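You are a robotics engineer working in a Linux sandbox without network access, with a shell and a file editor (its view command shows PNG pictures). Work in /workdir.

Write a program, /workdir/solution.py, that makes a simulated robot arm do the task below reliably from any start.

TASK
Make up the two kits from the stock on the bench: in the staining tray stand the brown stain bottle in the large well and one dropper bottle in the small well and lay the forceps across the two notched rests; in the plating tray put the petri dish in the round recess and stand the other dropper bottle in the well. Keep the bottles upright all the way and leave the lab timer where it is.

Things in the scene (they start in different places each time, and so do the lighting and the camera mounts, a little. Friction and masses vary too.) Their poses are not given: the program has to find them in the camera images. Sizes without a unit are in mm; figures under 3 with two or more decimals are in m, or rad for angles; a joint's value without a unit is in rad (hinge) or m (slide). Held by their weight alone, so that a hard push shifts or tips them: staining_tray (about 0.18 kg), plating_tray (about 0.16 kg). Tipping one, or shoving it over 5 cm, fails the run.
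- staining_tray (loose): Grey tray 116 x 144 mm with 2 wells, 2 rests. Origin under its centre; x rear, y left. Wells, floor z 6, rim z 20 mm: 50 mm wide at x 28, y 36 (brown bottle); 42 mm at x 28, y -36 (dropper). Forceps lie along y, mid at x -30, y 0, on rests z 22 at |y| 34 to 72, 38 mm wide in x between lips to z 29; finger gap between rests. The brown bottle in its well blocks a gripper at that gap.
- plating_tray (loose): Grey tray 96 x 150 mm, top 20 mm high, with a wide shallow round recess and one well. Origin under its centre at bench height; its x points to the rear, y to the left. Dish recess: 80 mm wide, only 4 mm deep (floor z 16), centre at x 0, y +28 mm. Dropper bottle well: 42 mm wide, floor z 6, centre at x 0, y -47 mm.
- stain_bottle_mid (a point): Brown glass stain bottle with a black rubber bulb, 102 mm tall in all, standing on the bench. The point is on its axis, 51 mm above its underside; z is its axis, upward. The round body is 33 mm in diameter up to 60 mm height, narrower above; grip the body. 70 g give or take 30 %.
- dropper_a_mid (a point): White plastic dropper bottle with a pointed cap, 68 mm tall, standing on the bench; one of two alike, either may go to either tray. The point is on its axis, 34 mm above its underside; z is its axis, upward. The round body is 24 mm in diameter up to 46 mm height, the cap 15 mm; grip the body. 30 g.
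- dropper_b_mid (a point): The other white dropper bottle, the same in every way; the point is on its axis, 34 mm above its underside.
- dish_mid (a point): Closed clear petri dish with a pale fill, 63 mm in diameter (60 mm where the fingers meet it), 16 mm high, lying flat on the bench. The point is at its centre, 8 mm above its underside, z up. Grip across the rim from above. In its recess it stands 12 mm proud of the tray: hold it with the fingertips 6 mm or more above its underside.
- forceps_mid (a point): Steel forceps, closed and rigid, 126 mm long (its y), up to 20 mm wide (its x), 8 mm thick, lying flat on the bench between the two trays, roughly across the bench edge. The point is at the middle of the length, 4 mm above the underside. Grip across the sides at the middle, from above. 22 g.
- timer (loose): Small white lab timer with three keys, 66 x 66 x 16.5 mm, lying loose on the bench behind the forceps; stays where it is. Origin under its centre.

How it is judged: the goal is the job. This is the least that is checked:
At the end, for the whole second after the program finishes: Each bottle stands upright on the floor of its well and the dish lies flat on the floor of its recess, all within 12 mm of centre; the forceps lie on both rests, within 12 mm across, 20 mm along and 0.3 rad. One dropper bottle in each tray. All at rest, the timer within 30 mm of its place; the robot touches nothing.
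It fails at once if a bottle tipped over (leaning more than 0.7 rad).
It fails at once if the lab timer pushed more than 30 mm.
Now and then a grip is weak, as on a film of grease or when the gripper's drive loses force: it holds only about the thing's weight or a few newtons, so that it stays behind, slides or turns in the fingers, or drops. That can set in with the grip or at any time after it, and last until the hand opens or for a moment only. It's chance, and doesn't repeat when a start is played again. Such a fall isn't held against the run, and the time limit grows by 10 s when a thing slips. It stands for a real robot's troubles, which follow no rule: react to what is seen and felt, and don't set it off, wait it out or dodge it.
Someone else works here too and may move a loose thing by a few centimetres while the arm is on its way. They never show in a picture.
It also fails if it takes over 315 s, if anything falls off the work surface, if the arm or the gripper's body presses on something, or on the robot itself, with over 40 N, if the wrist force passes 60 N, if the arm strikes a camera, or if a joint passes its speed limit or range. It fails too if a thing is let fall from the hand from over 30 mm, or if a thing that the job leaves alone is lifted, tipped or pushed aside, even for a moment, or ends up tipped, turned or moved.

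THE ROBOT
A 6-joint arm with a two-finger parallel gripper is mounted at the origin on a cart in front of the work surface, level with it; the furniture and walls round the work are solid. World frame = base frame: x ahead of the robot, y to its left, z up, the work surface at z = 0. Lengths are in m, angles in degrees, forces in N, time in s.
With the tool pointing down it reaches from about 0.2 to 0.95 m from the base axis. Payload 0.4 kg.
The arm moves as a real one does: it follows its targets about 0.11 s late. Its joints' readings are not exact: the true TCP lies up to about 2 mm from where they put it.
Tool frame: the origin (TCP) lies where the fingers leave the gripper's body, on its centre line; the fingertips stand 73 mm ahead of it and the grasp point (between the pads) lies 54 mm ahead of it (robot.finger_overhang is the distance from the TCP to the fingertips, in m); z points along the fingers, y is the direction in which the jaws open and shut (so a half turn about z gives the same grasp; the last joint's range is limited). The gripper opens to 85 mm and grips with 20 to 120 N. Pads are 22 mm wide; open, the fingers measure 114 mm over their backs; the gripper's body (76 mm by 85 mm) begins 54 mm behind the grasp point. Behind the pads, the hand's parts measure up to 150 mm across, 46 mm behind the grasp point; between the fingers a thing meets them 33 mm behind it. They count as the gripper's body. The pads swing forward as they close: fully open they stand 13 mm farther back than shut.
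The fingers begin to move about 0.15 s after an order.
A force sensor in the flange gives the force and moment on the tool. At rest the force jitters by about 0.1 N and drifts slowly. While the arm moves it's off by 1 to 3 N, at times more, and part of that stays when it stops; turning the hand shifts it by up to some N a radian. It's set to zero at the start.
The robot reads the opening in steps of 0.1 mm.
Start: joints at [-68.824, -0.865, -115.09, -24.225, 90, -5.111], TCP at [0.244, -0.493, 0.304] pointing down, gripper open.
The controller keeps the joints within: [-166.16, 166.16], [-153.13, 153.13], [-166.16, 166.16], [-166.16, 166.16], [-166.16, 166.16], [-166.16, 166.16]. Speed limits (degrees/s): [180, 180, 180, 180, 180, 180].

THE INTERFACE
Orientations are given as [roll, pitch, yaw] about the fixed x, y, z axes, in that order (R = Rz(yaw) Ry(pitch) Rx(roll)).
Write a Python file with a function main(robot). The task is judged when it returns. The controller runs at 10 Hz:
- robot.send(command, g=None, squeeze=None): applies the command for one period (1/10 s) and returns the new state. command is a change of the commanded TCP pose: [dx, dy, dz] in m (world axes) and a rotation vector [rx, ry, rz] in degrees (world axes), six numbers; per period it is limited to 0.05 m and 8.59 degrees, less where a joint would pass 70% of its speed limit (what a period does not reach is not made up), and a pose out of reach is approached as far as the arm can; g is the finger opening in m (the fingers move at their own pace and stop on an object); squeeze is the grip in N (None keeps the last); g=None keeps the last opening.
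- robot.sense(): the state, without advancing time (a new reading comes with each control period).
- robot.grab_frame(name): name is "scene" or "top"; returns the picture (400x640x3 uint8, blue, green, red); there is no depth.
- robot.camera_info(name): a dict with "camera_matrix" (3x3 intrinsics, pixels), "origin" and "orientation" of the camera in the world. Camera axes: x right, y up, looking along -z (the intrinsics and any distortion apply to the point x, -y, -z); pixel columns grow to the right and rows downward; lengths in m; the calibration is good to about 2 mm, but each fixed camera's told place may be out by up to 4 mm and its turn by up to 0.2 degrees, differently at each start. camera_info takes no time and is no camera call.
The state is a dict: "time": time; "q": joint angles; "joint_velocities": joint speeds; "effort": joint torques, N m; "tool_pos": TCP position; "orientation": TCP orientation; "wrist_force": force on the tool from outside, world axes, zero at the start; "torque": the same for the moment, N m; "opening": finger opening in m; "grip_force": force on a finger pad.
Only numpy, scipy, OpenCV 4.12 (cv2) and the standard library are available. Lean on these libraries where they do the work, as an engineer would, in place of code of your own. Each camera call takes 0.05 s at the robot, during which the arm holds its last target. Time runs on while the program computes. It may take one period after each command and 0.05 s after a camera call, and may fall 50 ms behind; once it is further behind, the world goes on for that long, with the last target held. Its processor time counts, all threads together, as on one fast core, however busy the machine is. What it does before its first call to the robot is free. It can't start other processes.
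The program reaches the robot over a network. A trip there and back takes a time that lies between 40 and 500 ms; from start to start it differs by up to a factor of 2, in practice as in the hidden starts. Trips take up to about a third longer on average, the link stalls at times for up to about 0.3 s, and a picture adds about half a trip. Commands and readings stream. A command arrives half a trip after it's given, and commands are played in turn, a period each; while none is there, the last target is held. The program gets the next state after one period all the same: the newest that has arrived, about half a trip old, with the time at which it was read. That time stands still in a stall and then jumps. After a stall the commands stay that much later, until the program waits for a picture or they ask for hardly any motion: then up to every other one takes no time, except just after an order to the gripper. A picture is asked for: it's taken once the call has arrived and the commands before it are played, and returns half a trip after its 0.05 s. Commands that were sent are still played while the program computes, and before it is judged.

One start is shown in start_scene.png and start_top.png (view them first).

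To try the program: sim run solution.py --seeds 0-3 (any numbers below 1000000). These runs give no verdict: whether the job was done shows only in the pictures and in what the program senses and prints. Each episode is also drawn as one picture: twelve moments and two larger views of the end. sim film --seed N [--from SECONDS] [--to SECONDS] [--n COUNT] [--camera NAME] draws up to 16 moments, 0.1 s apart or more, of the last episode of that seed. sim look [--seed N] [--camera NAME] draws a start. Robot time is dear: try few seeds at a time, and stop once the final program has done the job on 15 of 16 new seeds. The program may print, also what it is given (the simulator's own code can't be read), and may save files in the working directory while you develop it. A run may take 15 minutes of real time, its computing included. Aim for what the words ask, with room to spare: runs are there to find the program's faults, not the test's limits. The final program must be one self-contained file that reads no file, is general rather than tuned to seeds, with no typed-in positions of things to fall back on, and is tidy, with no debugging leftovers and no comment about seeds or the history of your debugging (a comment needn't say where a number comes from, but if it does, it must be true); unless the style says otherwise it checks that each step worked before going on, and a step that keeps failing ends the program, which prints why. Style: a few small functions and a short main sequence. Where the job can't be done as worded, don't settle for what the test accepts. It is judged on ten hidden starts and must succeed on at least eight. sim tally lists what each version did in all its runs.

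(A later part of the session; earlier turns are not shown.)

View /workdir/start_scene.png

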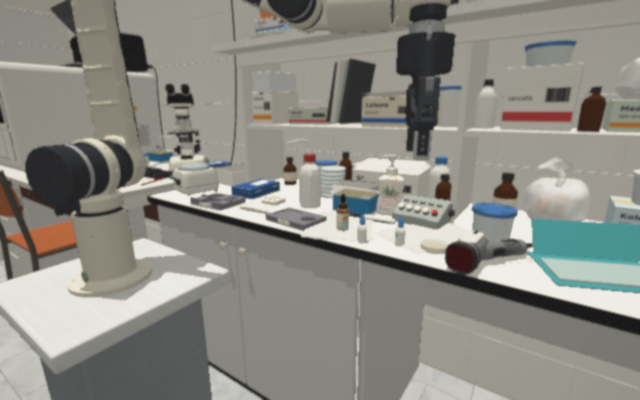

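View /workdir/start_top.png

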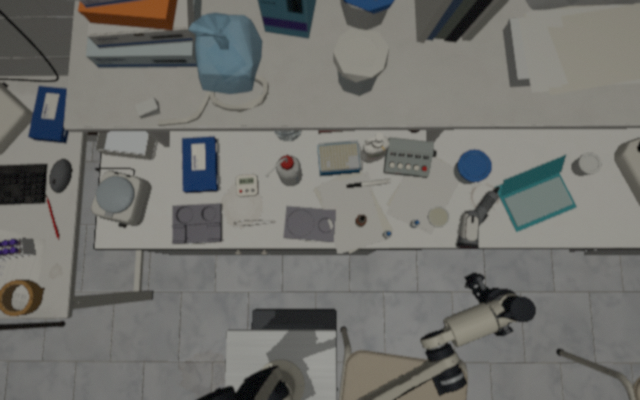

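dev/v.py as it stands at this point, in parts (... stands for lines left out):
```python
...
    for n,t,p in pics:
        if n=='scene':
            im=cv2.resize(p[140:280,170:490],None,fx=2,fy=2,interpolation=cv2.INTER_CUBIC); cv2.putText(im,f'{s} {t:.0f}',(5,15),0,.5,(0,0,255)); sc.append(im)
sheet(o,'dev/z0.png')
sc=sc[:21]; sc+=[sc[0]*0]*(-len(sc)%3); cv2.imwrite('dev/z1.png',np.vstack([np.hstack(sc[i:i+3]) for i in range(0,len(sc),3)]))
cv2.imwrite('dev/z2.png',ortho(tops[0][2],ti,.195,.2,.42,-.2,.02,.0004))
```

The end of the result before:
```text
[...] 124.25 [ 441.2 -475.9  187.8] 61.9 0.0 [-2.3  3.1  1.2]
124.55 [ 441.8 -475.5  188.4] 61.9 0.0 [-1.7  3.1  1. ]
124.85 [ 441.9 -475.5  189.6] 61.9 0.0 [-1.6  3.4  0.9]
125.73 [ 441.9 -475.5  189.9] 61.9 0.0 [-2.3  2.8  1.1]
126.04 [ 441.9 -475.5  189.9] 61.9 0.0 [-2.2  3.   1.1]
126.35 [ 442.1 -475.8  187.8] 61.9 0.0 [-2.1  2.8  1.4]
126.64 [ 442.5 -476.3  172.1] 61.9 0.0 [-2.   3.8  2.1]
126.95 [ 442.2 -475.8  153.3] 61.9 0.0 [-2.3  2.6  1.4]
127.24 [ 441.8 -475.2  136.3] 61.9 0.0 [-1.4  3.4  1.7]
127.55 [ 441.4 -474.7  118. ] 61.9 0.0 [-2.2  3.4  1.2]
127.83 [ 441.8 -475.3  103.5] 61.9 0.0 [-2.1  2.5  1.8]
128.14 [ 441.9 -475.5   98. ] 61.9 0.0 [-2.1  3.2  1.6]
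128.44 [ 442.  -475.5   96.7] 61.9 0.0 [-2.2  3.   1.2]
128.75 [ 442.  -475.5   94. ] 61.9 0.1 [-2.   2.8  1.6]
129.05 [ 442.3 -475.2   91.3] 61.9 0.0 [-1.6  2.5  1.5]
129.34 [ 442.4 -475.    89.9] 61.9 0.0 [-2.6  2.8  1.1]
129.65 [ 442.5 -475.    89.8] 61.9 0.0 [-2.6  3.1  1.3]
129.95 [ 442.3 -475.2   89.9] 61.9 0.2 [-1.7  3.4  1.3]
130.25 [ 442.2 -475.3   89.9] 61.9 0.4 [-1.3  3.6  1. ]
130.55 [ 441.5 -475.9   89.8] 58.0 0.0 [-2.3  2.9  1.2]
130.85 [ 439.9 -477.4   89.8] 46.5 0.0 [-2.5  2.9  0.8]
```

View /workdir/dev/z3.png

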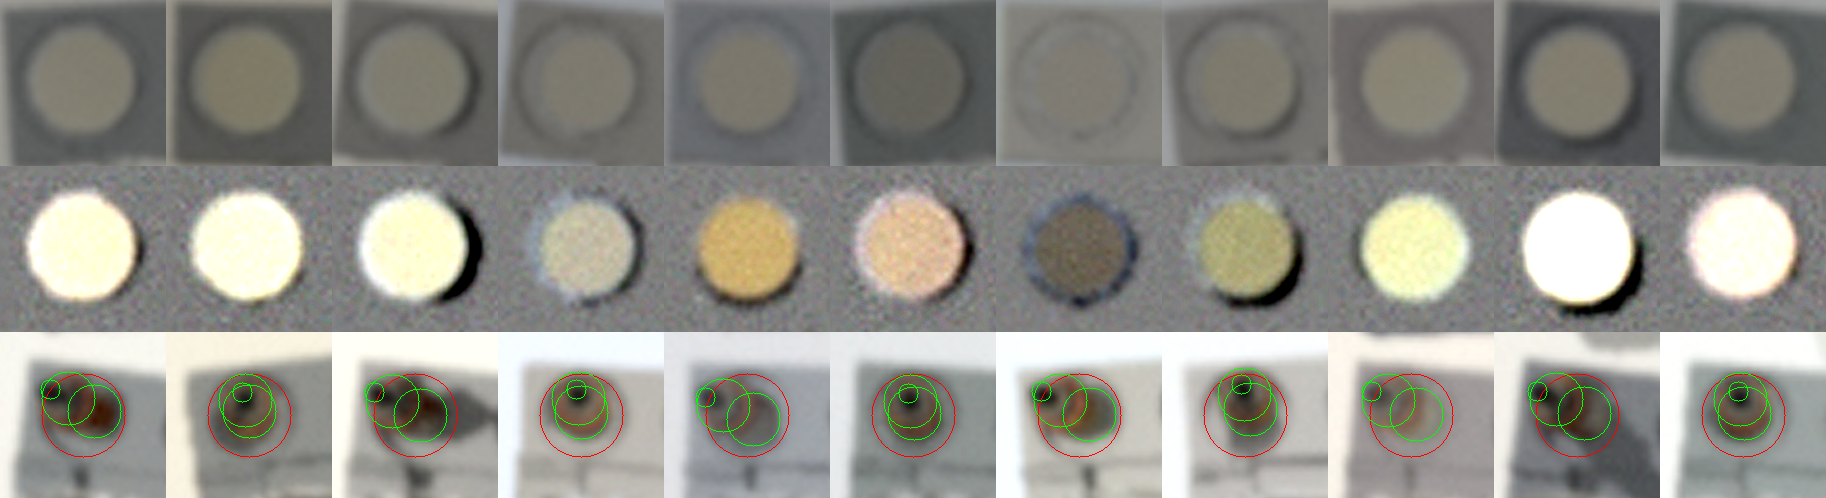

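```bash
cd /workdir; cat > dev/g.py <<'E'
from draw import *
for s in sys.argv[1:]:
    log,pics,ti,si=pickle.load(open(f'dev/rec/s{s}.pkl','rb'))
    gf=np.array([x['grip_force'] for x in log]); P=np.array([x['tool_pos'] for x in log]); O=np.array([x['orientation'] for x in log]); op=np.array([x['opening'] for x in log])
    for i in np.where((gf[1:]>10)&(gf[:-1]<10)&(op[1:]<np.roll(op,6)[1:]-.005))[0]:
        if abs(O[i][1])>20 or P[i][1]<-.44: print(s,round(log[i]['time']),'w %.0f'%(op[i+2]*1e3),P[i],O[i].round(0),'drift',(1e3*(P[i+2]-P[i-13])).round(1),'pad',gf[i-30:i-8].max().round(2))
E
python3 dev/g.py 0 1 2 5 6 7 8 9 10 11 12; sim film --seed 9 --from 129 --to 131.5 --n 2 --camera scene; python3 -c "
import cv2,glob,os; f=max(glob.glob('pics/part*'),key=os.path.getmtime); im=cv2.imread(f); print(im.shape); h,w=im.shape[:2]; cv2.imwrite('dev/z3.png',cv2.resize(im[150:350,:],None,fx=1.6,fy=1.6,interpolation=cv2.INTER_CUBIC)); cv2.imwrite('dev/z2.png',cv2.resize(im[170:330,380:560],None,fx=6,fy=6,interpolation=cv2.INTER_CUBIC))"
```

View /workdir/dev/z2.png

```text
0 103 w 32 [ 0.433 -0.386  0.091] [180. -37. -10.] drift [ 0.  -0.1  0.1] pad 0.0
0 139 w 23 [ 0.478 -0.467  0.092] [-180.   -0.  -90.] drift [ 0.2 -0.   0.1] pad 0.0
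1 44 w 32 [ 0.399 -0.227  0.09 ] [-180.  -37.   -0.] drift [ 0.  -0.   0.1] pad 0.0
1 142 w 23 [ 0.481 -0.467  0.092] [-180.    0.  -90.] drift [0.4 0.2 0.1] pad 0.0
2 176 w 32 [ 0.472 -0.475  0.09 ] [-180.  -37.   -0.] drift [-0.  -0.2  0.2] pad 0.0
5 104 w 32 [ 0.427 -0.386  0.09 ] [180. -37.  -0.] drift [-0.  -0.2  0.2] pad 0.0
5 146 w 59 [ 0.481 -0.464  0.074] [-180.    0.  -90.] drift [ 0.3 -0.1  0.3] pad 0.0
5 167 w 59 [ 0.479 -0.464  0.074] [-180.    0.  -90.] drift [ 0.3 -0.   0.3] pad 0.0
6 70 w 32 [ 0.462 -0.323  0.09 ] [-180.  -37.   30.] drift [ 0.1 -0.1  0.1] pad 0.0
6 135 w 23 [ 0.479 -0.473  0.092] [-180.    0.  -90.] drift [ 0.1 -0.1  0.1] pad 0.0
7 44 w 32 [ 0.429 -0.22   0.09 ] [-180.  -37.  -20.] drift [ 0.  -0.1  0.1] pad 0.0
7 163 w 23 [ 0.481 -0.467  0.092] [-180.    0.  -90.] drift [ 0.1 -0.   0.1] pad 0.0
8 91 w 32 [ 0.41  -0.293  0.09 ] [-180.  -37.   -0.] drift [ 0.  -0.   0.1] pad 0.0
9 131 w 32 [ 0.44  -0.478  0.09 ] [180. -37.  -0.] drift [-2.7 -2.6  0.1] pad 0.42
9 152 w 31 [ 0.442 -0.479  0.089] [180. -37.  -0.] drift [-3.  -2.6 -1.7] pad 2.56
10 104 w 32 [ 0.44  -0.305  0.09 ] [-180.  -37.   -0.] drift [ 0.  -0.1  0.1] pad 0.0
10 174 w 23 [ 0.496 -0.469  0.092] [-180.    0.  -90.] drift [0.2 0.1 0.1] pad 0.0
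11 132 w 32 [ 0.446 -0.469  0.09 ] [-180.  -37.   -0.] drift [-0.1 -0.1  0.1] pad 0.0
12 73 w 32 [ 0.405 -0.31   0.09 ] [-180.  -37.   -0.] drift [ 0.1 -0.   0.1] pad 0.0
12 137 w 23 [ 0.497 -0.464  0.092] [-180.    0.  -90.] drift [0.4 0.3 0.1] pad 0.0
picture: /workdir/pics/part_1_9.png
(450, 1200, 3)
```

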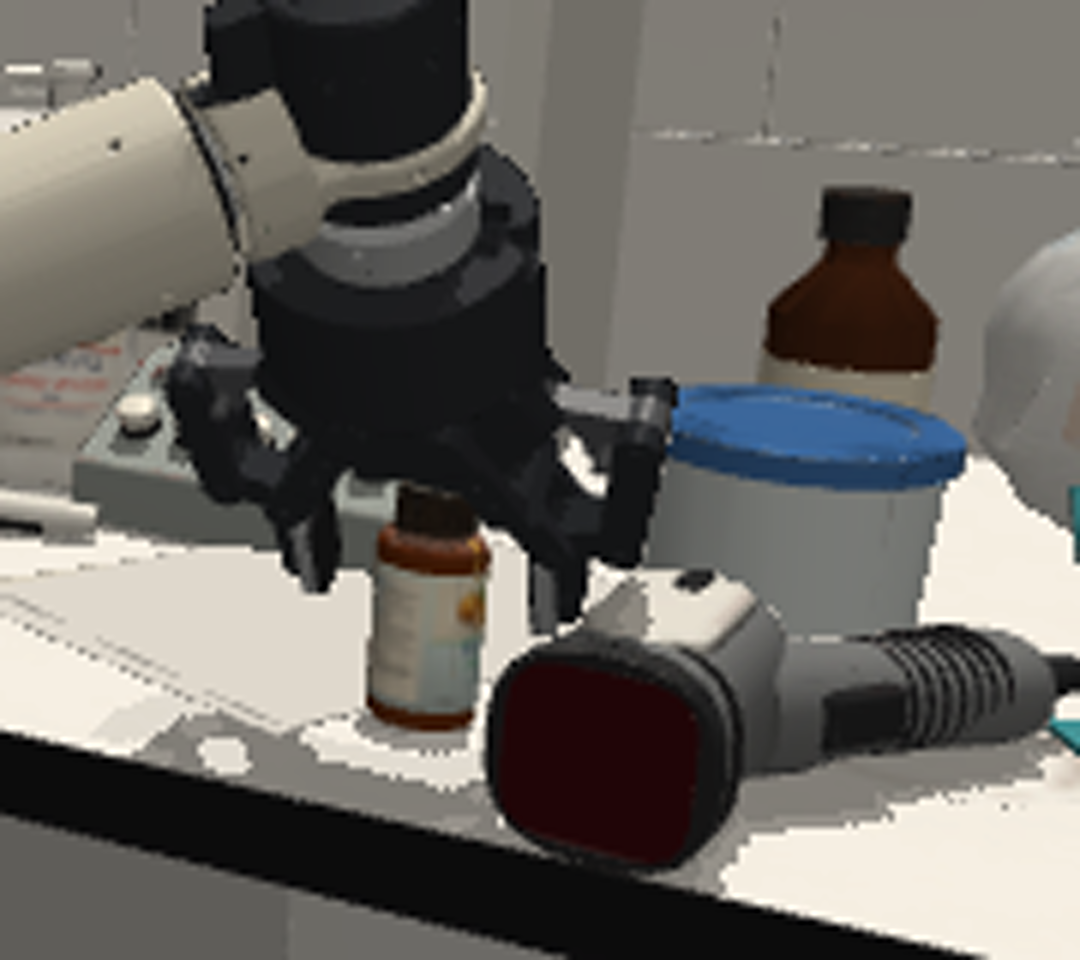

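```bash
cd /workdir; cat > solution.py <<'E'
"""Make up the staining kit and the plating kit from the stock on the bench.

The top camera, calibrated against the hand, finds everything; the scene camera
tells whether a target was moved while the arm hid it from above. The program
looks, moves one thing, and looks again until both kits are seen to be complete.
Lengths are in m and angles in rad. A pose is (x, y, yaw) on the bench.
"""
from collections import Counter, namedtuple

import cv2
import numpy as np
from scipy import ndimage, optimize
from scipy.spatial.transform import Rotation

# Trays: half size, and round holes as (x, y, radius).
TRAY_HALF = {"staining": (0.058, 0.072), "plating": (0.048, 0.075)}
TRAY_HOLES = {"staining": [(0.028, 0.036, 0.025), (0.028, -0.036, 0.021)],
              "plating": [(0.0, 0.028, 0.040), (0.0, -0.047, 0.021)]}
TRAY_TOP = 0.020

# For each kind of thing: half its footprint, its height, its width between the pads, the
# grasp point's height over its underside, the hand's opening, yaw and lean, and the height
# of its underside when carried. The stain bottle is too tall for an upright hand.
Kind = namedtuple("Kind", "half height width grasp opening yaw lean carry")
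KINDS = {"forceps": Kind((0.010, 0.063), 0.008, 0.015, 0.020, 0.045, -np.pi / 2, 0.0, 0.042),
         "dish": Kind((0.0315, 0.0315), 0.016, 0.059, 0.0205, 0.085, -np.pi / 2, 0.0, 0.042),
         "dropper": Kind((0.012, 0.012), 0.068, 0.023, 0.038, 0.055, -np.pi / 2, 0.0, 0.055),
         "stain": Kind((0.0165, 0.0165), 0.102, 0.032, 0.047, 0.060, 0.0, 0.65, 0.080)}

# Where things belong: place in the tray, floor height, and how far off (x, y) they may be seen.
Slot = namedtuple("Slot", "kind tray xy floor slack")
SLOTS = [Slot("forceps", "staining", (-0.030, 0.0), 0.022, (0.009, 0.015)),
         Slot("stain", "staining", (0.028, 0.036), 0.006, (0.010, 0.010)),
         Slot("dropper", "staining", (0.028, -0.036), 0.006, (0.010, 0.010)),
         Slot("dish", "plating", (0.0, 0.028), 0.016, (0.008, 0.008)),
         Slot("dropper", "plating", (0.0, -0.047), 0.006, (0.010, 0.010))]

Thing = namedtuple("Thing", "kind pose z")         # z is the height of its underside
View = namedtuple("View", "trays things scene")    # what one look gave

# The working strip of the bench, mapped at 1 mm per cell (rows along x). Clutter stands
# behind it and, up to END_CLUTTER_Z high, beyond its right end.
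STRIP_MIN, STRIP_MAX, CELL = np.array([0.36, -0.56]), np.array([0.62, 0.42]), 0.001
GRID = np.stack(np.mgrid[:260, :980], -1) * CELL + STRIP_MIN
END_Y, END_CLUTTER_Z = -0.515, 0.07
FREE_BENCH = (GRID[..., 0] > 0.395) & (GRID[..., 0] < 0.555) & (GRID[..., 1] > END_Y)
LANE_MAX_X = 0.475                        # loads travel in front of this line

GRASP_POINT = np.array([0, 0, 0.054])     # in the tool frame
LOOKOUT = np.array([0.31, -0.09, 0.16])   # grasp point under the top camera, clear of the bench
TRAVEL_Z = 0.145                          # the empty hand passes over every bottle
TURN_SPEED = 1.0
SQUEEZE = 20                              # N
TRIES = 5


class Failure(Exception):
    """A step that cannot be done; ends the program."""


class Mishap(Exception):
    """A step that went wrong but may be tried again after a fresh look."""


# ---------------------------------------------------------------- geometry

def turn(yaw):
    return np.array([[np.cos(yaw), -np.sin(yaw)], [np.sin(yaw), np.cos(yaw)]])


def to_world(pose, local):
    return np.asarray(local) @ turn(pose[2]).T + pose[:2]


def to_local(pose, world):
    return (np.asarray(world) - pose[:2]) @ turn(pose[2])


def distance(points, xy):
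    return np.linalg.norm(points[..., :2] - xy[:2], axis=-1)


def corner_distance(a, b):
    """Signed distance from the quadrant in which both a and b are negative."""
    return np.hypot(np.maximum(a, 0), np.maximum(b, 0)) + np.minimum(np.maximum(a, b), 0)


def box_distance(pose, half, points):
    return corner_distance(*np.moveaxis(np.abs(to_local(pose, points)) - half, -1, 0))


def circle(n):
    angles = np.linspace(0, 2 * np.pi, n, endpoint=False)
    return np.c_[np.cos(angles), np.sin(angles)]


def slot_pose(slot, trays):
    return np.r_[to_world(trays[slot.tray], slot.xy), trays[slot.tray][2]]


def hand_rotation(yaw, lean=0.0):
    """Fingers down, jaws across yaw; a lean swings the fingertips towards yaw."""
    return Rotation.from_euler("xyz", [np.pi, -lean, yaw])


class Camera:
    def __init__(self, info):
        self.origin = np.array(info["origin"], float)
        axes = Rotation.from_euler("xyz", info["orientation"], degrees=True).as_matrix() * [1, -1, -1]
        self.matrix = np.array(info["camera_matrix"]) @ axes.T

    def project(self, xy, z):
        p = (np.c_[xy, np.full(len(xy), z)] - self.origin) @ self.matrix.T
        return p[:, :2] / p[:, 2:]

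    def slide(self, xy, z_from, z_to):
        """Move points along their lines of sight from one height to another."""
        scale = (self.origin[2] - np.asarray(z_to)) / (self.origin[2] - np.asarray(z_from))
        return self.origin[:2] + (xy - self.origin[:2]) * scale[..., None]

    def rectify(self, picture, z, corner=STRIP_MIN, shape=GRID.shape[:2]):
        """The picture as a map of the plane at height z."""
        plane = np.c_[[0, CELL, 0], [CELL, 0, 0], np.r_[corner, z] - self.origin]
        return cv2.warpPerspective(np.float32(picture), self.matrix @ plane, shape[::-1],
                                   flags=cv2.INTER_CUBIC | cv2.WARP_INVERSE_MAP)


# ---------------------------------------------------------------- image tools

def blur(image, sigma):
    return cv2.GaussianBlur(image, (0, 0), sigma)


def halve(image):
    return cv2.resize(np.float32(image), None, fx=0.5, fy=0.5, interpolation=cv2.INTER_AREA)


def log_colour(image):
    return np.log(np.maximum(np.float32(image), 0) + 15)


def sample(image, xy):
    return ndimage.map_coordinates(image, ((xy - STRIP_MIN) / CELL).T, order=1, mode="nearest")


def kernel_grid(reach, cell=CELL):
    n = round(reach / cell)
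    return np.stack(np.mgrid[-n:n + 1, -n:n + 1], -1) * cell


def correlate(image, kernel):
    return cv2.filter2D(np.float32(image), -1, np.float32(kernel), borderType=cv2.BORDER_CONSTANT)


def dark_lines(image):
    return cv2.morphologyEx(image, cv2.MORPH_BLACKHAT, cv2.getStructuringElement(cv2.MORPH_ELLIPSE, (13, 13)))


def spots(image, radius):
    """By how much each cell exceeds everything on a ring round it."""
    ring = np.abs(np.linalg.norm(kernel_grid(radius + CELL), axis=-1) - radius) < CELL
    return image - cv2.dilate(image, np.uint8(ring))


def grey_slope(image):
    grey = blur(image.mean(2), 1)
    return np.array(np.gradient(grey / np.median(grey[FREE_BENCH])))


def edge_strength(slope, xy, normals):
    """How clearly the picture brightens outwards along an outline, -1 to 1."""
    across = sample(slope[0], xy) * normals[:, 0] + sample(slope[1], xy) * normals[:, 1]
    return np.tanh(across / 0.05).mean()


def peak(score, allowed):
    """Place and value of the best allowed cell of a score map."""
    score = np.where(allowed, score, -np.inf)
    return GRID[np.unravel_index(score.argmax(), score.shape)], score.max()


def oriented_peaks(half_map, kernel, yaws, allowed, count):
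    """The best (pose, score) matches of kernel(yaw) in a half-size map."""
    maps = np.array([correlate(half_map, kernel(yaw)) for yaw in yaws])
    best, found = cv2.resize(maps.max(0), None, fx=2, fy=2), []
    while len(found) < count and allowed.any():
        xy, score = peak(best, allowed)
        i, j = ((xy - STRIP_MIN) / (2 * CELL) + 0.25).astype(int)
        found.append((np.r_[xy, yaws[maps[:, i, j].argmax()]], score))
        allowed = allowed & (np.abs(GRID - xy) > (0.012, 0.03)).any(-1)
    return found


def refine(score, start, steps):
    """Climb to the nearest maximum of score(parameters)."""
    simplex = np.vstack([start, start + np.diag(steps)])
    fit = optimize.minimize(lambda p: -score(p), start, method="Nelder-Mead",
                            options={"initial_simplex": simplex, "xatol": 2e-4, "fatol": np.inf})
    return fit.x, -fit.fun


def require(name, result, score, least):
    if score < least:
        raise Failure(f"cannot see the {name} (match {score:.2f})")
    return result


# ---------------------------------------------------------------- finding things

def tray_fits(cam, picture, name, allowed):
    """Candidate (pose, score) fits of a tray, by its dark outline and the rims of its holes."""
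    image = cam.rectify(picture, TRAY_TOP)
    slope, rims = grey_slope(image), np.tanh(dark_lines(blur(log_colour(image).mean(2), 1)) / 0.09)
    sides, along = np.array([[1, 0], [0, 1], [-1, 0], [0, -1]]), np.linspace(-0.92, 0.92, 30)[:, None]
    outline = np.vstack([side + along * side[::-1] for side in sides]) * TRAY_HALF[name]
    rings = np.vstack([(x, y) + radius * circle(24) for x, y, radius in TRAY_HOLES[name]])

    def score(pose):
        xy, normals = to_world(pose, outline), np.repeat(sides, len(along), 0) @ turn(pose[2]).T
        foot_shows = ((cam.origin[:2] - xy) * normals).sum(1) > 0
        xy = cam.slide(xy, np.where(foot_shows, 0, TRAY_TOP), TRAY_TOP)
        return edge_strength(slope, xy, normals) + 0.3 * sample(rims, to_world(pose, rings)).mean()

    # Summed over a rectangle, the divergence gives the edge strength round its border.
    edges, cells = slope / (np.hypot(*slope) + 0.02), kernel_grid(0.096, 2 * CELL)
    divergence = halve(np.gradient(edges[0], axis=0) + np.gradient(edges[1], axis=1))
    starts = oriented_peaks(divergence, lambda yaw: box_distance((0, 0, yaw), TRAY_HALF[name], cells) < 0,
                            np.radians(np.arange(-30, 31, 3)), allowed & (GRID[..., 0] > 0.42), count=8)
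    return [refine(score, pose, [0.003, 0.003, 0.03]) for pose, _ in starts]


def find_trays(cam, picture):
    """The best pair of fits that do not overlap."""
    staining, plating = (tray_fits(cam, picture, name, FREE_BENCH) for name in TRAY_HALF)
    pairs = [(s, p) for s in staining for p in plating if distance(s[0], p[0]) > 0.12]
    best = max(pairs, key=lambda pair: pair[0][1] + pair[1][1], default=[(None, 0)] * 2)
    return {name: require(f"{name} tray", *fit, 0.3) for name, fit in zip(TRAY_HALF, best)}


def follow_tray(cam, picture, name, last_pose):
    fits = tray_fits(cam, picture, name, distance(GRID, last_pose) < 0.06)
    return require(f"{name} tray", *max(fits, key=lambda fit: fit[1]), 0.3)


class Survey:
    """Finds the stock in one top picture, given the trays and a picture of them empty."""

    def __init__(self, cam, picture, trays, empty_picture, empty_trays):
        self.cam, self.picture, self.trays = cam, picture, trays
        self.flat_z = 0.005
        self.colour, empty = (blur(log_colour(cam.rectify(p, self.flat_z)), 1) for p in (picture, empty_picture))
        self.to_tray, self.change = np.inf, np.zeros_like(empty)
        for name, pose in trays.items():
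            to_this = box_distance(pose, TRAY_HALF[name], GRID)
            source = np.float32((to_world(empty_trays[name], to_local(pose, GRID)) - STRIP_MIN) / CELL)
            change = self.colour - cv2.remap(empty, source[..., 1], source[..., 0], cv2.INTER_LINEAR)
            self.change = np.where((to_this < self.to_tray)[..., None], change, self.change)
            self.to_tray = np.minimum(self.to_tray, to_this)

    def locate(self, kind, pose, feature_z):
        """Work out what a thing stands on, and correct its place for that height."""
        floors = [(slot.floor, slot_pose(slot, self.trays), (0.013, 0.04 if kind == "forceps" else 0.013))
                  for slot in SLOTS if slot.kind == kind]
        floors += [(TRAY_TOP, tray, TRAY_HALF[name]) for name, tray in self.trays.items()]
        for z, centre, half in floors:
            xy = self.cam.slide(pose[:2], feature_z, feature_z + z)
            if box_distance(centre, half, xy) < 0:
                return Thing(kind, np.r_[xy, pose[2]], z)
        return Thing(kind, pose, 0.0)

    def droppers(self, allowed, cap_z=0.057):
        """Two small blue caps with nothing blue round them."""
        colour = log_colour(self.cam.rectify(self.picture, cap_z))
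        blue = blur(colour[..., 0] - colour[..., 2], 3)
        for _ in range(2):
            xy = require("dropper bottle", *peak(spots(blue, 0.017), allowed), 0.12)
            allowed = allowed & (distance(GRID, xy) > 0.02)
            xy, _ = refine(lambda p: sample(blue, p[None])[0], xy, [CELL, CELL])
            yield self.locate("dropper", np.r_[xy, 0], cap_z)

    def stain(self, allowed, bulb_z=0.087):
        """A black bulb with brown glass beside it, then the bottle's outline."""
        image = self.cam.rectify(self.picture, bulb_z)
        colour, slope, normals = log_colour(image), grey_slope(image), circle(48)
        dark, red = -blur(colour.max(2), 4), colour[..., 2] - colour[..., 1]
        xy = require("stain bottle", *peak(spots(dark, 0.031) + 5 * (blur(red, 8) - blur(red, 25)), allowed), 0.3)
        heights, radii = np.array([[0.002, 0.060, 0.080, 0.096], [0.0165, 0.0165, 0.0105, 0.006]])

        def score(centre):
            discs = self.cam.slide(centre, heights, bulb_z)
            outermost = (normals @ discs.T + radii).argmax(1)
            outline = discs[outermost] + radii[outermost, None] * normals
            return edge_strength(slope, outline, normals) + 0.3 * sample(dark, centre[None])[0]
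        xy, _ = refine(score, max(xy + kernel_grid(0.027, 0.003).reshape(-1, 2), key=score), [0.002, 0.002])
        return self.locate("stain", np.r_[xy, 0], bulb_z)

    def dish(self, allowed):
        """A yellowish disc of the dish's size whose colour steps the same way all round."""
        def slopes_of(colour):
            layers = [colour.mean(2), 3 * (colour[..., 1:].mean(2) - colour[..., 0])]
            return np.array([np.gradient(blur(layer, 1.1)) for layer in layers])
        slopes = np.where(self.to_tray < 0, slopes_of(self.change), slopes_of(self.colour))
        slopes /= np.sqrt((slopes ** 2).sum((0, 1))) + 0.008
        cells = kernel_grid(0.034)
        radius = np.linalg.norm(cells, axis=-1)
        weight = np.exp(-((radius - 0.0295) / 0.0015) ** 2)
        inward = -cells * (weight / weight.sum() / np.maximum(radius, CELL))[..., None]
        shade, yellow = (correlate(s[0], inward[..., 0]) + correlate(s[1], inward[..., 1]) for s in slopes)
        xy = require("dish", *peak(np.hypot(shade, np.maximum(yellow, 0)) + 0.5 * yellow, allowed), 0.5)
        return self.locate("dish", np.r_[xy, 0], self.flat_z)

    def timer_mask(self):
        """Covers the timer, which is known by the red key at its front left."""
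        red = blur(self.colour[..., 2] - self.colour[..., 1], 2)
        key, _ = peak(spots(red, 0.012), self.between_trays() & (self.to_tray > 0.01) & (GRID[..., 0] > 0.48))
        return box_distance(np.r_[key + (0.017, -0.018), 0], (0.05, 0.05), GRID) < 0

    def between_trays(self):
        low, high = sorted(pose[1] for pose in self.trays.values())
        return (GRID[..., 1] > low - 0.05) & (GRID[..., 1] < high + 0.05)

    def forceps(self, allowed, clear):
        """Two thin arms: dark lines on the bench, or thin changes on a tray."""
        change = self.change.mean(2)
        broad = (cv2.medianBlur(np.uint8(np.clip(128 + 200 * change, 0, 255)), 25) - 128.0) / 200
        on_tray = np.tanh(np.maximum(np.abs(change - broad) - 0.02, 0) / 0.04) * (self.to_tray < 0)
        on_bench = np.tanh(np.maximum(dark_lines(self.colour.mean(2)) - 0.015, 0) / 0.06)
        on_bench *= (self.to_tray > 0.010) & FREE_BENCH & ~self.timer_mask()
        cells = kernel_grid(0.07, 2 * CELL)

        def arms(yaw):
            across, along = np.moveaxis(cells @ turn(yaw), -1, 0)
            spread = np.interp(along, [-0.063, 0, 0.025, 0.063], [0, 0.007, 0.0085, 0.002])
            weight = np.exp(-((np.abs(across) - spread) / 0.004) ** 2) * (np.abs(along) < 0.063)
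            return weight / weight.sum()
        (fit,) = oriented_peaks(halve((on_tray + on_bench) * clear), arms, np.radians(np.arange(-60, 61, 2)),
                                allowed & self.between_trays(), count=1)
        return self.locate("forceps", require("forceps", *fit, 0.12), self.flat_z)

    def things(self, where):
        """All five things, each searched for in the region where(kind)."""
        def clear_of(things, margin):
            return np.all([distance(GRID, t.pose) > KINDS[t.kind].half[0] + margin for t in things], axis=0)
        found = [*self.droppers(where("dropper")), self.stain(where("stain"))]
        found.append(self.dish(where("dish") & clear_of(found, 0.025)))
        return found + [self.forceps(where("forceps"), clear_of(found, 0.012))]


class Eyes:
    def __init__(self, robot):
        self.robot = robot
        self.top, self.scene = Camera(robot.camera_info("top")), Camera(robot.camera_info("scene"))
        self.empty = None    # the first top picture and tray poses
        self.last = None     # the latest view

    def calibrate(self, grasp_point):
        """Shift the top camera so that it sees the open hand where the arm says it is.

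        The hand hangs under the camera with its jaws along y; its two knuckles
        stick out beside the wrist, each the other turned half round the tool axis.
        """
        mid, play = 110, 26
        grey = self.top.rectify(self.robot.grab_frame("top"), grasp_point[2] + 0.05,
                                grasp_point[:2] - mid * CELL, (2 * mid + 1,) * 2).mean(2)
        hand = np.clip(cv2.morphologyEx(grey, cv2.MORPH_OPEN, np.ones((13, 13))) / np.median(grey), 0.35, 0.7)

        def knuckle(image, border):
            return image[mid - 25 - border:mid + 26 + border, mid + 52 - border:mid + 84 + border]
        match = cv2.matchTemplate(knuckle(hand[::-1, ::-1], play), knuckle(hand, 0), cv2.TM_CCOEFF_NORMED)
        shift = np.array(np.unravel_index(match.argmax(), match.shape)) - play
        self.top.origin[:2] += require("hand", shift * CELL / 2, match.max(), 0.6)

    def look(self, handled=None):
        """Find everything: near where it was last seen, or near where the hand left it."""
        def where(kind):
            if self.last is None:
                return FREE_BENCH
            near = [distance(GRID, t.pose) < 0.07 for t in self.last.things if t.kind == kind]
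            if handled.kind == kind:
                near.append(distance(GRID, handled.pose) < 0.2)
            return FREE_BENCH & np.any(near, axis=0)
        scene, picture = self.robot.grab_frame("scene"), self.robot.grab_frame("top")
        if self.last is None:
            trays = find_trays(self.top, picture)
            self.empty = picture, trays
        else:
            trays = {name: follow_tray(self.top, picture, name, pose) for name, pose in self.last.trays.items()}
        self.last = View(trays, Survey(self.top, picture, trays, *self.empty).things(where), scene)
        return self.last

    def look_at_tray(self, name):
        self.last.trays[name] = follow_tray(self.top, self.robot.grab_frame("top"), name, self.last.trays[name])

    def outline(self, pose, half, z_low, z_high):
        """Mask of a box in the scene picture, with a border for calibration error."""
        corners = to_world(pose, np.array([[1, 1], [1, -1], [-1, -1], [-1, 1]]) * half)
        hull = cv2.convexHull(np.int32(np.vstack([self.scene.project(corners, z) for z in (z_low, z_high)])))
        mask = cv2.fillConvexPoly(np.zeros(self.last.scene.shape[:2], np.uint8), hull, 1)
        return cv2.dilate(mask, np.ones((7, 7))) > 0

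    def thing_outline(self, thing):
        spec = KINDS[thing.kind]
        return self.outline(thing.pose, spec.half, thing.z, thing.z + spec.height)

    def vacated(self, mask):
        """How many masked pixels of the scene picture have brightened since the last look.

        A thing that is moved uncovers bright bench, whereas the arm's shadow only darkens it.
        """
        before, now = (blur(log_colour(p), 0.7) for p in (self.last.scene, self.robot.grab_frame("scene")))
        brighter = now - before - np.median((now - before)[::4, ::4], axis=(0, 1))
        return (brighter.max(2)[mask] > 0.1).sum()


# ---------------------------------------------------------------- moving

class Arm:
    """Streams smooth moves of the grasp point, keeping track of where it was sent."""

    def __init__(self, robot):
        self.robot, self.state = robot, robot.sense()
        self.point, self.rotation = self.measured()

    def measured(self):
        rotation = Rotation.from_euler("xyz", self.state["orientation"], degrees=True)
        return self.state["tool_pos"] + rotation.apply(GRASP_POINT), rotation

    def step(self, point, rotation):
        shift = point - rotation.apply(GRASP_POINT) - self.point + self.rotation.apply(GRASP_POINT)
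        self.state = self.robot.send(np.r_[shift, (rotation * self.rotation.inv()).as_rotvec(degrees=True)])
        self.point, self.rotation = point, rotation

    def settle(self):
        """Wait until the readings, which come late, show arm and fingers at rest."""
        start = self.state["time"]
        for _ in range(40):
            opening = self.state["opening"]
            self.step(self.point, self.rotation)
            if (self.state["time"] > start + 0.9 and np.abs(self.state["joint_velocities"]).max() < 0.6
                    and abs(self.state["opening"] - opening) < 0.0005):
                return

    def move(self, *points, rotation=None, speed=0.28, stop=lambda: False):
        """Follow a polyline, easing in and out. Returns False if stop() cut it short."""
        path, start = np.vstack([self.point, *points]), self.rotation
        swing = np.zeros(3) if rotation is None else (rotation * start.inv()).as_rotvec()
        along = np.r_[0, np.cumsum(np.linalg.norm(np.diff(path, axis=0), axis=1) + 1e-9)]
        periods = 1 + int(10 * max(along[-1] / speed, np.linalg.norm(swing) / TURN_SPEED))
        pace = np.convolve(np.ones(periods), np.hanning(7 + int(speed * 12))[1:-1])
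        for s in np.cumsum(pace) / pace.sum():
            if stop():
                return False
            point = np.array([np.interp(s * along[-1], along, axis) for axis in path.T])
            self.step(point, Rotation.from_rotvec(s * swing) * start)
        return True

    def to_height(self, z, **options):
        return self.move(np.r_[self.point[:2], z], **options)

    def trim(self):
        """Come to rest and take out any difference between aim and readings."""
        aim, rotation = self.point, self.rotation
        for _ in range(TRIES):
            self.settle()
            if np.linalg.norm(self.measured()[0] - aim) < 0.001:
                return
            self.point, self.rotation = self.measured()
            self.move(aim, rotation=rotation)
        raise Failure(f"the arm does not reach {aim.round(3)}")

    def lower(self, z, creep, speed=0.01, stop=lambda: False):
        """Descend to z, the last stretch slowly. Returns by how much a contact stopped it short."""
        resting_force, touched = self.state["wrist_force"][2], []

        def halt():
            if self.state["wrist_force"][2] - resting_force > 6:
                touched.append(self.measured()[0])
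            return bool(touched) or stop()
        self.to_height(min(z + creep, self.point[2]), speed=0.06, stop=halt)
        self.to_height(z, speed=speed, stop=halt)
        if not halt():
            self.settle()
            halt()
        if not touched:
            return 0.0
        self.move(touched[0] + [0, 0, 0.001])
        self.settle()
        return touched[0][2] - z

    def order_fingers(self, opening):
        self.state = self.robot.send(np.zeros(6), g=opening, squeeze=SQUEEZE)

    def ease_fingers(self, opening):
        start = self.state["opening"]
        for g in np.linspace(start, opening, 2 + int(abs(opening - start) / 0.004))[1:]:
            self.order_fingers(g)

    def grip(self, width):
        """Close gently on a thing of about this width. Returns the width found."""
        self.ease_fingers(width - 0.005)
        self.order_fingers(0)
        self.settle()
        return self.state["opening"]

    def release(self, opening):
        self.ease_fingers(opening)
        for _ in range(TRIES):
            self.settle()
            if self.state["opening"] > opening - 0.005:
                return
        raise Failure("the fingers do not open")

    def withdraw(self):
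        self.to_height(max(TRAVEL_Z, self.point[2]), speed=0.15)
        self.move(LOOKOUT, rotation=hand_rotation(-np.pi / 2))


# ---------------------------------------------------------------- planning

def neighbours(view, thing):
    return [other for other in view.things if other is not thing]


def hand_clearance(kind, point, yaw, others):
    """Least room between the hand, taken as a set of balls, and other things or the clutter."""
    spec, pad = KINDS[kind], KINDS[kind].opening / 2
    finger = [(pad + 0.006, 0.006, 0.011), (pad + 0.018, -0.028, 0.016), (0.060, -0.050, 0.016)]
    balls = np.array([(0, side * y, z, radius) for y, z, radius in finger for side in (1, -1)]
                     + [(*xy, -0.066, 0.012) for xy in 0.03 * circle(12)])
    centres = point + hand_rotation(yaw, spec.lean).apply(balls[:, :3])
    gaps = [corner_distance(centres[:, 1] - END_Y, centres[:, 2] - END_CLUTTER_Z)]
    gaps += [corner_distance(distance(centres, t.pose) - KINDS[t.kind].half[0],
                             centres[:, 2] - t.z - KINDS[t.kind].height) for t in others]
    return (np.array(gaps) - balls[:, 3]).min()


def best_grip(thing, others):
    """The hand's yaw at a thing (square to the forceps, else the roomiest) and its clearance."""
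    spec = KINDS[thing.kind]
    swings = [thing.pose[2]] if thing.kind == "forceps" else np.radians(np.arange(-40, 41, 10)) - spec.lean / 2
    point = np.r_[thing.pose[:2], thing.z + spec.grasp]
    grips = [(spec.yaw + swing, hand_clearance(thing.kind, point, spec.yaw + swing, others)) for swing in swings]
    return max(grips, key=lambda grip: min(grip[1], 0.015) - 0.003 * abs(grip[0] - spec.yaw))


def filled_by(slot, thing, trays):
    pose = slot_pose(slot, trays)
    straight = thing.kind != "forceps" or abs(thing.pose[2] - pose[2]) < 0.2
    return thing.kind == slot.kind and straight and np.linalg.norm(to_local(pose, thing.pose[:2]) / slot.slack) < 1


def next_job(view):
    """The thing to move next and its slot, or None when the kits are complete.

    The forceps go first, before the stain bottle bars their rests. The row is then cleared
    from the trays' end, into the farther slot first, so that loads seldom pass over bottles;
    a thing that is hemmed in waits for its neighbour.
    """
    loose = [t for t in view.things if not any(filled_by(s, t, view.trays) for s in SLOTS)]
    if not loose:
        return None
    thing = max(loose, key=lambda t: (t.kind == "forceps", best_grip(t, neighbours(view, t))[1] > 0.002, t.pose[1]))
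    empty = {s: slot_pose(s, view.trays) for s in SLOTS
             if s.kind == thing.kind and not any(filled_by(s, t, view.trays) for t in view.things)}
    if not empty:
        raise Failure(f"no place is left for the {thing.kind}")
    return thing, max(empty, key=lambda s: (distance(empty[s], thing.pose) < 0.03, empty[s][1]))


def carry_route(kind, start, goal, others):
    """Level waypoints for the grasp point between two (x, y, hand yaw), over all other things."""
    spec, route = KINDS[kind], np.linspace(start, goal, 40)
    from_ends = np.minimum(distance(route, start), distance(route, goal))
    route[:, 0] -= np.maximum(route[:, 0] - LANE_MAX_X, 0) * np.minimum(from_ends / 0.08, 1)
    tops = [t.z + KINDS[t.kind].height + 0.015 for t in others
            if distance(route, t.pose).min() < KINDS[t.kind].half[0] + spec.half[1] + 0.012]
    z = max([spec.carry] + tops) + spec.grasp
    for x, y, yaw in route:
        while hand_clearance(kind, np.array([x, y, z]), yaw, others) < 0.008:
            z += 0.005
    return np.c_[route[:, :2], np.full(len(route), z)]


def parking_place(view, thing, near):
    """The closest (x, y, z) to stand a thing on: free bench, or where it came from."""
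    free = (np.abs(GRID[..., 0] - 0.465) < 0.035) & (np.abs(GRID[..., 1] + 0.15) < 0.3)
    for name, pose in view.trays.items():
        free &= box_distance(pose, TRAY_HALF[name], GRID) > KINDS[thing.kind].half[1] + 0.025
    for other in neighbours(view, thing):
        free &= distance(GRID, other.pose) > 0.075
    places = np.vstack([np.r_[thing.pose[:2], thing.z], np.c_[GRID[free], np.zeros(free.sum())]])
    return places[distance(places, near).argmin()]


# ---------------------------------------------------------------- the steps

class Load:
    """A thing in the hand."""

    def __init__(self, arm, view, thing, yaw):
        self.arm, self.view, self.thing, self.yaw = arm, view, thing, yaw
        self.spec, self.width, self.others = KINDS[thing.kind], arm.state["opening"], neighbours(view, thing)

    def lost(self):
        return self.arm.state["opening"] < 0.003

    def shifted(self):
        return abs(self.arm.state["opening"] - self.width) > 0.003

    def insecure(self):
        return self.shifted() or self.arm.state["grip_force"] < 0.4 * SQUEEZE

    def carry_to(self, pose, z):
        """Bring it over a pose whose floor is at z; put it down on the way if the grip fails."""
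        arm, start = self.arm, np.r_[self.arm.point[:2], self.yaw]
        self.yaw, _ = best_grip(Thing(self.thing.kind, pose, z), self.others)
        route = carry_route(self.thing.kind, start, np.r_[pose[:2], self.yaw], self.others)
        held = arm.move(route[0], speed=0.08, stop=self.insecure)
        if held:
            arm.settle()
            held = arm.move(*route, rotation=hand_rotation(self.yaw, self.spec.lean), speed=0.12, stop=self.insecure)
        if held:
            arm.trim()
        if not held or self.shifted():
            self.park()
            raise Mishap("the grip failed")

    def park(self):
        """Put it down on free bench, feeling for the bench since it may hang low."""
        arm, spec = self.arm, self.spec
        spot = parking_place(self.view, self.thing, arm.point)
        if distance(spot, arm.point) > 0.01:
            route = carry_route(self.thing.kind, np.r_[arm.point[:2], self.yaw], np.r_[spot[:2], self.yaw], self.others)
            route[:, 2] = max(route[0, 2], arm.point[2])
            arm.move(*route, speed=0.12, stop=self.lost)
        arm.lower(spot[2] + spec.grasp, creep=min(spec.height, 0.07), speed=0.02, stop=self.lost)
        if not self.lost():
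            arm.release(spec.opening)


def pick(arm, eyes, thing, check):
    """Grip a thing from above, first checking that nothing there has been moved."""
    spec, view = KINDS[thing.kind], eyes.last
    yaw, _ = best_grip(thing, neighbours(view, thing))
    close_by = [eyes.thing_outline(t) for t in view.things if distance(t.pose, thing.pose) < 0.11]
    arm.order_fingers(spec.opening)
    arm.move(np.r_[thing.pose[:2], TRAVEL_Z + thing.z], rotation=hand_rotation(yaw, spec.lean))
    arm.trim()
    if check and eyes.vacated(np.any(close_by, axis=0)) > 12:
        raise Mishap("something there has been moved")
    if arm.lower(thing.z + spec.grasp, creep=0.01) > 0.004:
        raise Mishap("the fingers met something on the way down")
    width = arm.grip(spec.width)
    if abs(width - spec.width) > 0.005:
        arm.release(spec.opening)
        raise Mishap(f"the fingers closed to {1000 * width:.0f} mm")
    return Load(arm, view, thing, yaw)


def tray_moved(arm, eyes, load, slot):
    """Checks the part of the tray that the load neither hides now nor stood in front of before."""
    trays, spec = eyes.last.trays, load.spec
    hidden = eyes.outline(slot_pose(slot, trays), np.maximum(spec.half, 0.025), arm.point[2] - spec.grasp, TRAVEL_Z)
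    tray = eyes.outline(trays[slot.tray], TRAY_HALF[slot.tray], 0, TRAY_TOP)
    return eyes.vacated(tray & ~hidden & ~eyes.thing_outline(load.thing)) > 30


def place(arm, eyes, load, slot):
    """Carry the load to its slot and let go of it there."""
    spec, trays = load.spec, eyes.last.trays
    load.carry_to(slot_pose(slot, trays), slot.floor)
    if tray_moved(arm, eyes, load, slot):
        print("    the tray may have been moved: stepping aside for a look")
        tray, middle = trays[slot.tray], np.mean(list(trays.values()), axis=0)
        load.carry_to(np.array([0.45, tray[1] + 0.22 * np.sign(middle[1] - tray[1]), tray[2]]), spec.carry)
        eyes.look_at_tray(slot.tray)
        load.carry_to(slot_pose(slot, trays), slot.floor)
    early = arm.lower(slot.floor + spec.grasp + 0.0005, creep=min(spec.height + 0.005, 0.03), stop=load.lost)
    if load.lost():
        raise Mishap("it dropped")
    if early > 0.009 and not load.shifted():
        arm.to_height(spec.grasp + spec.carry, speed=0.08)
        load.park()
        raise Mishap("it touched down too soon")
    arm.release(min(spec.width + 0.018, spec.opening))


def make_up_kits(arm, eyes):
    tries, doubted, view = Counter(), None, eyes.look()
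    while job := next_job(view):
        thing, slot = job
        tries[slot] += 1
        if tries[slot] > TRIES:
            raise Failure(f"the {thing.kind} is not in the {slot.tray} tray after {TRIES} tries")
        print(f"{arm.state['time']:5.1f} s: {thing.kind} at {thing.pose[:2].round(3)} to the {slot.tray} tray")
        confirmed = doubted is not None and distance(thing.pose, doubted.pose) < 0.004
        try:
            place(arm, eyes, pick(arm, eyes, thing, check=not confirmed), slot)
        except Mishap as why:
            print(f"    looking again: {why}")
            doubted = thing
        handled = thing._replace(pose=arm.point)
        arm.withdraw()
        view = eyes.look(handled)


def main(robot):
    arm, eyes = Arm(robot), Eyes(robot)
    try:
        arm.move(LOOKOUT, rotation=hand_rotation(0))
        arm.trim()
        eyes.calibrate(arm.measured()[0])
        make_up_kits(arm, eyes)
        print("both kits are complete")
    except Failure as why:
        print(f"stopped: {why}")
E
sed -i 's/^STRIP_MIN, STRIP_MAX, CELL = .*/STRIP_MIN, CELL = np.array([0.36, -0.56]), 0.001/' solution.py
cat > dev/draw.py <<'E'
from common import *
import sys; sys.path.insert(0,'/workdir')
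import solution as V
np.set_printoptions(precision=3,suppress=True,linewidth=200)
SC=[]; _r=V.require
def req(n,r,s,l): SC.append(round(float(s),2)); return _r(n,r,s,l)
V.require=req
def px(xy): return tuple(np.int32(np.round(np.array([.36-xy[1],.62-xy[0]])*1e3*16)))
class Fake:
    def __init__(s,t,c): s.i={'top':t,'scene':c}
    def camera_info(s,n): return s.i[n]
    def grab_frame(s,n): return s.pic
def draw(e,pic,handled=None):
    cam=e.top; e.robot.pic=pic; ti=dict(e.robot.i['top'],origin=cam.origin)
    im=cv2.convertScaleAbs(ortho(pic,ti,.02),alpha=1.4)
    try: tr,th,_=e.look(handled)
    except V.Failure as x: print(x); return im[40:260].copy(),None,None
    def poly(p,z,c=(0,0,255)): cv2.polylines(im,[np.int32([px(q) for q in cam.slide(p,z,.02)])],True,c,1,cv2.LINE_AA,4)
    sq=np.array([[1,1],[1,-1],[-1,-1],[-1,1]])
    for k,p in tr.items():
        poly(V.to_world(p,sq*V.TRAY_HALF[k]),.02)
        for x,y,r in V.TRAY_HOLES[k]: poly(V.to_world(p,(x,y)+r*V.circle(30)),.02)
    for t in th:
        h=V.KINDS[t.kind].half
        poly(V.to_world(t.pose,(sq if t.kind=='forceps' else V.circle(30))*h),t.z+.004,(0,200,0))
    return im[40:260].copy(),tr,th
def sheet(o,f):
    if len(o)%2: o=o+[o[0]*0]
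    cv2.imwrite(f,np.vstack([np.hstack(o[2*i:2*i+2]) for i in range(len(o)//2)]))
def offs(tr,th): return ' '.join(f"{s.kind[:2]}{(1e3*V.to_local(V.slot_pose(s,tr),t.pose[:2])).round(1)}" for s in V.SLOTS for t in th if V.filled_by(s,t,tr))
E
cat > dev/v.py <<'E'
# replay: first and last look, searching the whole strip in the last
from draw import *
import time
o=[]
for s in sys.argv[1:]:
    log,pics,ti,si=pickle.load(open(f'dev/rec/s{s}.pkl','rb'))
    tops=[p for p in pics if p[0]=='top']; e=V.Eyes(Fake(ti,si)); e.robot.pic=tops[0][2]
    st=[x for x in log if x['time']<tops[0][1]-.3][-1]; o0=e.top.origin.copy()
    e.calibrate(st['tool_pos']+Rot.from_euler('xyz',st['orientation'],degrees=True).apply(V.GRASP_POINT))
    im,tr,th=draw(e,tops[1][2]); cv2.putText(im,s,(5,15),0,.5,(0,0,255)); o.append(im)
    print(s,(e.top.origin-o0)[:2]*1e3,SC,[(t.kind[:2],int(np.degrees(V.best_grip(t,V.neighbours(e.last,t))[0])),int(1e3*V.best_grip(t,V.neighbours(e.last,t))[1])) for t in th]); SC.clear()
    e.last=e.last._replace(things=th+[V.Thing(k.kind,V.slot_pose(k,tr),0) for k in V.SLOTS]); t0=time.process_time()
    im,tr,th=draw(e,tops[-1][2],th[0]); o.append(im); print('     ',round(time.process_time()-t0,1),SC,th and offs(tr,th)); SC.clear()
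sheet(o,'dev/z0.png')
E
python3 dev/v.py 0 1 2 3 4 5 6 7 8 9 10 11 12
```

```text
0 [-2.5  0. ] [0.99, 0.97, 0.9, 0.5, 0.49, 1.24, 1.04, 0.23] [('dr', -90, 36), ('dr', -90, 18), ('st', -18, 15), ('di', -90, 51), ('fo', -86, 258)]
      1.2 [0.91, 0.92, 0.47, 0.46, 1.41, 1.12, 0.62] fo[2.7 4.7] st[ 3.6 -2.5] dr[1.9 0. ] di[0.7 1.3] dr[-0.1 -2.1]
1 [ 3. -4.] [0.99, 0.91, 0.96, 0.44, 0.41, 1.52, 0.9, 0.41] [('dr', -90, 41), ('dr', -90, 26), ('st', 1, 29), ('di', -90, 33), ('fo', -76, 240)]
      1.2 [0.84, 0.96, 0.48, 0.38, 1.01, 1.15, 0.61] fo[ 0.8 -0.6] st[ 4.2 -0. ] dr[-0.6 -3.4] di[-0. -2.] dr[ 1.3 -1.7]
2 [-2.5  0.5] [0.96, 0.86, 0.9, 0.51, 0.49, 0.94, 0.9, 0.33] [('dr', -90, 20), ('dr', -90, 46), ('st', -48, 9), ('di', -90, 30), ('fo', -102, 260)]
      1.1 [0.78, 0.94, 0.56, 0.48, 1.08, 1.01, 0.62] fo[1.7 3.3] st[2.  1.4] dr[2.5 2. ] di[1.1 0.9] dr[ 0.5 -0.8]
3 [0.5 4. ] [0.99, 0.76, 0.84, 0.48, 0.48, 1.39, 0.96, 0.35] [('dr', -90, 25), ('dr', -90, 22), ('st', 21, 12), ('di', -90, 31), ('fo', -84, 254)]
      1.2 [0.75, 0.85, 0.48, 0.47, 1.38, 0.97, 0.51] fo[-0.1 -0.4]
4 [ 4.5 -1. ] [0.97, 0.97, 0.78, 0.45, 0.44, 1.24, 1.19, 0.29] [('dr', -90, 31), ('dr', -90, 40), ('st', 11, 16), ('di', -90, 12), ('fo', -98, 266)]
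      1.3 [0.97, 0.78, 0.45, 0.43, 1.25, 1.19, 0.5] fo[2.5 0.9]
5 [0.5 0.5] [0.97, 0.78, 0.91, 0.4, 0.39, 1.61, 1.19, 0.25] [('dr', -90, 38), ('dr', -90, 27), ('st', 1, 18), ('di', -90, 13), ('fo', -104, 272)]
      1.1 [0.6, 0.87, 0.57, 0.4, 1.16, 0.87, 0.4] fo[-0.9 -0.6] st[4.2 0.5] dr[-0.8 -1.2] di[ 1.4 -2.8] dr[ 0.6 -2.4]
6 [0. 2.] [0.94, 0.87, 0.65, 0.33, 0.31, 0.9, 1.16, 0.31] [('dr', -90, 24), ('dr', -90, 33), ('st', 21, 18), ('di', -90, 30), ('fo', -92, 263)]
      1.2 [0.78, 0.62, 0.42, 0.33, 0.72, 1.21, 0.43] fo[ 0.3 -0. ] st[-0.3  0.9] dr[1.7 1.4] di[-0.3  0.3] dr[1.1 0.1]
7 [0. 0.] [0.97, 0.97, 1.01, 0.48, 0.46, 1.4, 1.07, 0.35] [('dr', -90, 19), ('dr', -90, 26), ('st', -18, 16), ('di', -90, 29), ('fo', -90, 269)]
      1.2 [0.86, 0.98, 0.58, 0.46, 1.02, 1.02, 0.57] fo[ 1.6 -2.9] st[ 2.8 -0. ] dr[ 1.1 -1.7] di[ 0.6 -2.7] dr[ 2.4 -0. ]
8 [1.  1.5] [0.98, 0.88, 0.66, 0.36, 0.32, 1.49, 1.2, 0.32] [('dr', -90, 25), ('dr', -90, 30), ('st', 1, 18), ('di', -90, 20), ('fo', -92, 242)]
      1.2 [0.81, 0.63, 0.36, 0.32, 1.15, 0.66, 0.39] fo[ 0.2 -0.1] st[ 2.5 -1.9] di[-0.5  0. ]
9 [-5.  -1.5] [0.97, 0.77, 0.85, 0.44, 0.42, 1.55, 1.16, 0.36] [('dr', -90, 36), ('dr', -90, 19), ('st', -38, 7), ('di', -90, 29), ('fo', -104, 248)]
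      1.2 [0.68, 0.81, 0.58, 0.5, 1.06, 1.03, 0.42] fo[-5.2  1. ] st[ 7.  -2.8] dr[ 0.  -1.9] di[-0.5 -1.5] dr[ 1.9 -0.2]
10 [ 0.  -0.5] [0.98, 0.89, 0.72, 0.41, 0.37, 1.03, 0.96, 0.27] [('dr', -90, 25), ('dr', -90, 23), ('st', 1, 17), ('di', -90, 28), ('fo', -86, 258)]
      1.1 [0.82, 0.72, 0.39, 0.36, 0.61, 1.13, 0.42] fo[ 1.5 -3.7] st[1.8 1. ] dr[ 1.1 -0.2] di[ 0.3 -1. ] dr[-0.4 -1.6]
11 [5.5 2. ] [0.98, 0.82, 0.81, 0.5, 0.47, 1.11, 1.0, 0.51] [('dr', -90, 43), ('dr', -90, 27), ('st', -48, 9), ('di', -90, 27), ('fo', -102, 265)]
      1.2 [0.83, 0.9, 0.53, 0.42, 0.9, 1.16, 0.65] fo[-1.4 -7.9] st[ 2.7 -1.1] dr[-0.4 -0.8] di[ 0.6 -0.5] dr[-1.4 -1.3]
12 [ 0.5 -2.5] [0.99, 0.89, 1.0, 0.44, 0.44, 1.43, 1.14, 0.34] [('dr', -90, 35), ('dr', -90, 27), ('st', 1, 25), ('di', -90, 28), ('fo', -80, 248)]
      1.2 [0.79, 0.99, 0.55, 0.44, 1.12, 1.14, 0.49] fo[0.6 3.4] st[3.2 0.5] dr[-0.8 -1.7] di[ 1.1 -1.9] dr[2.8 0. ]
```

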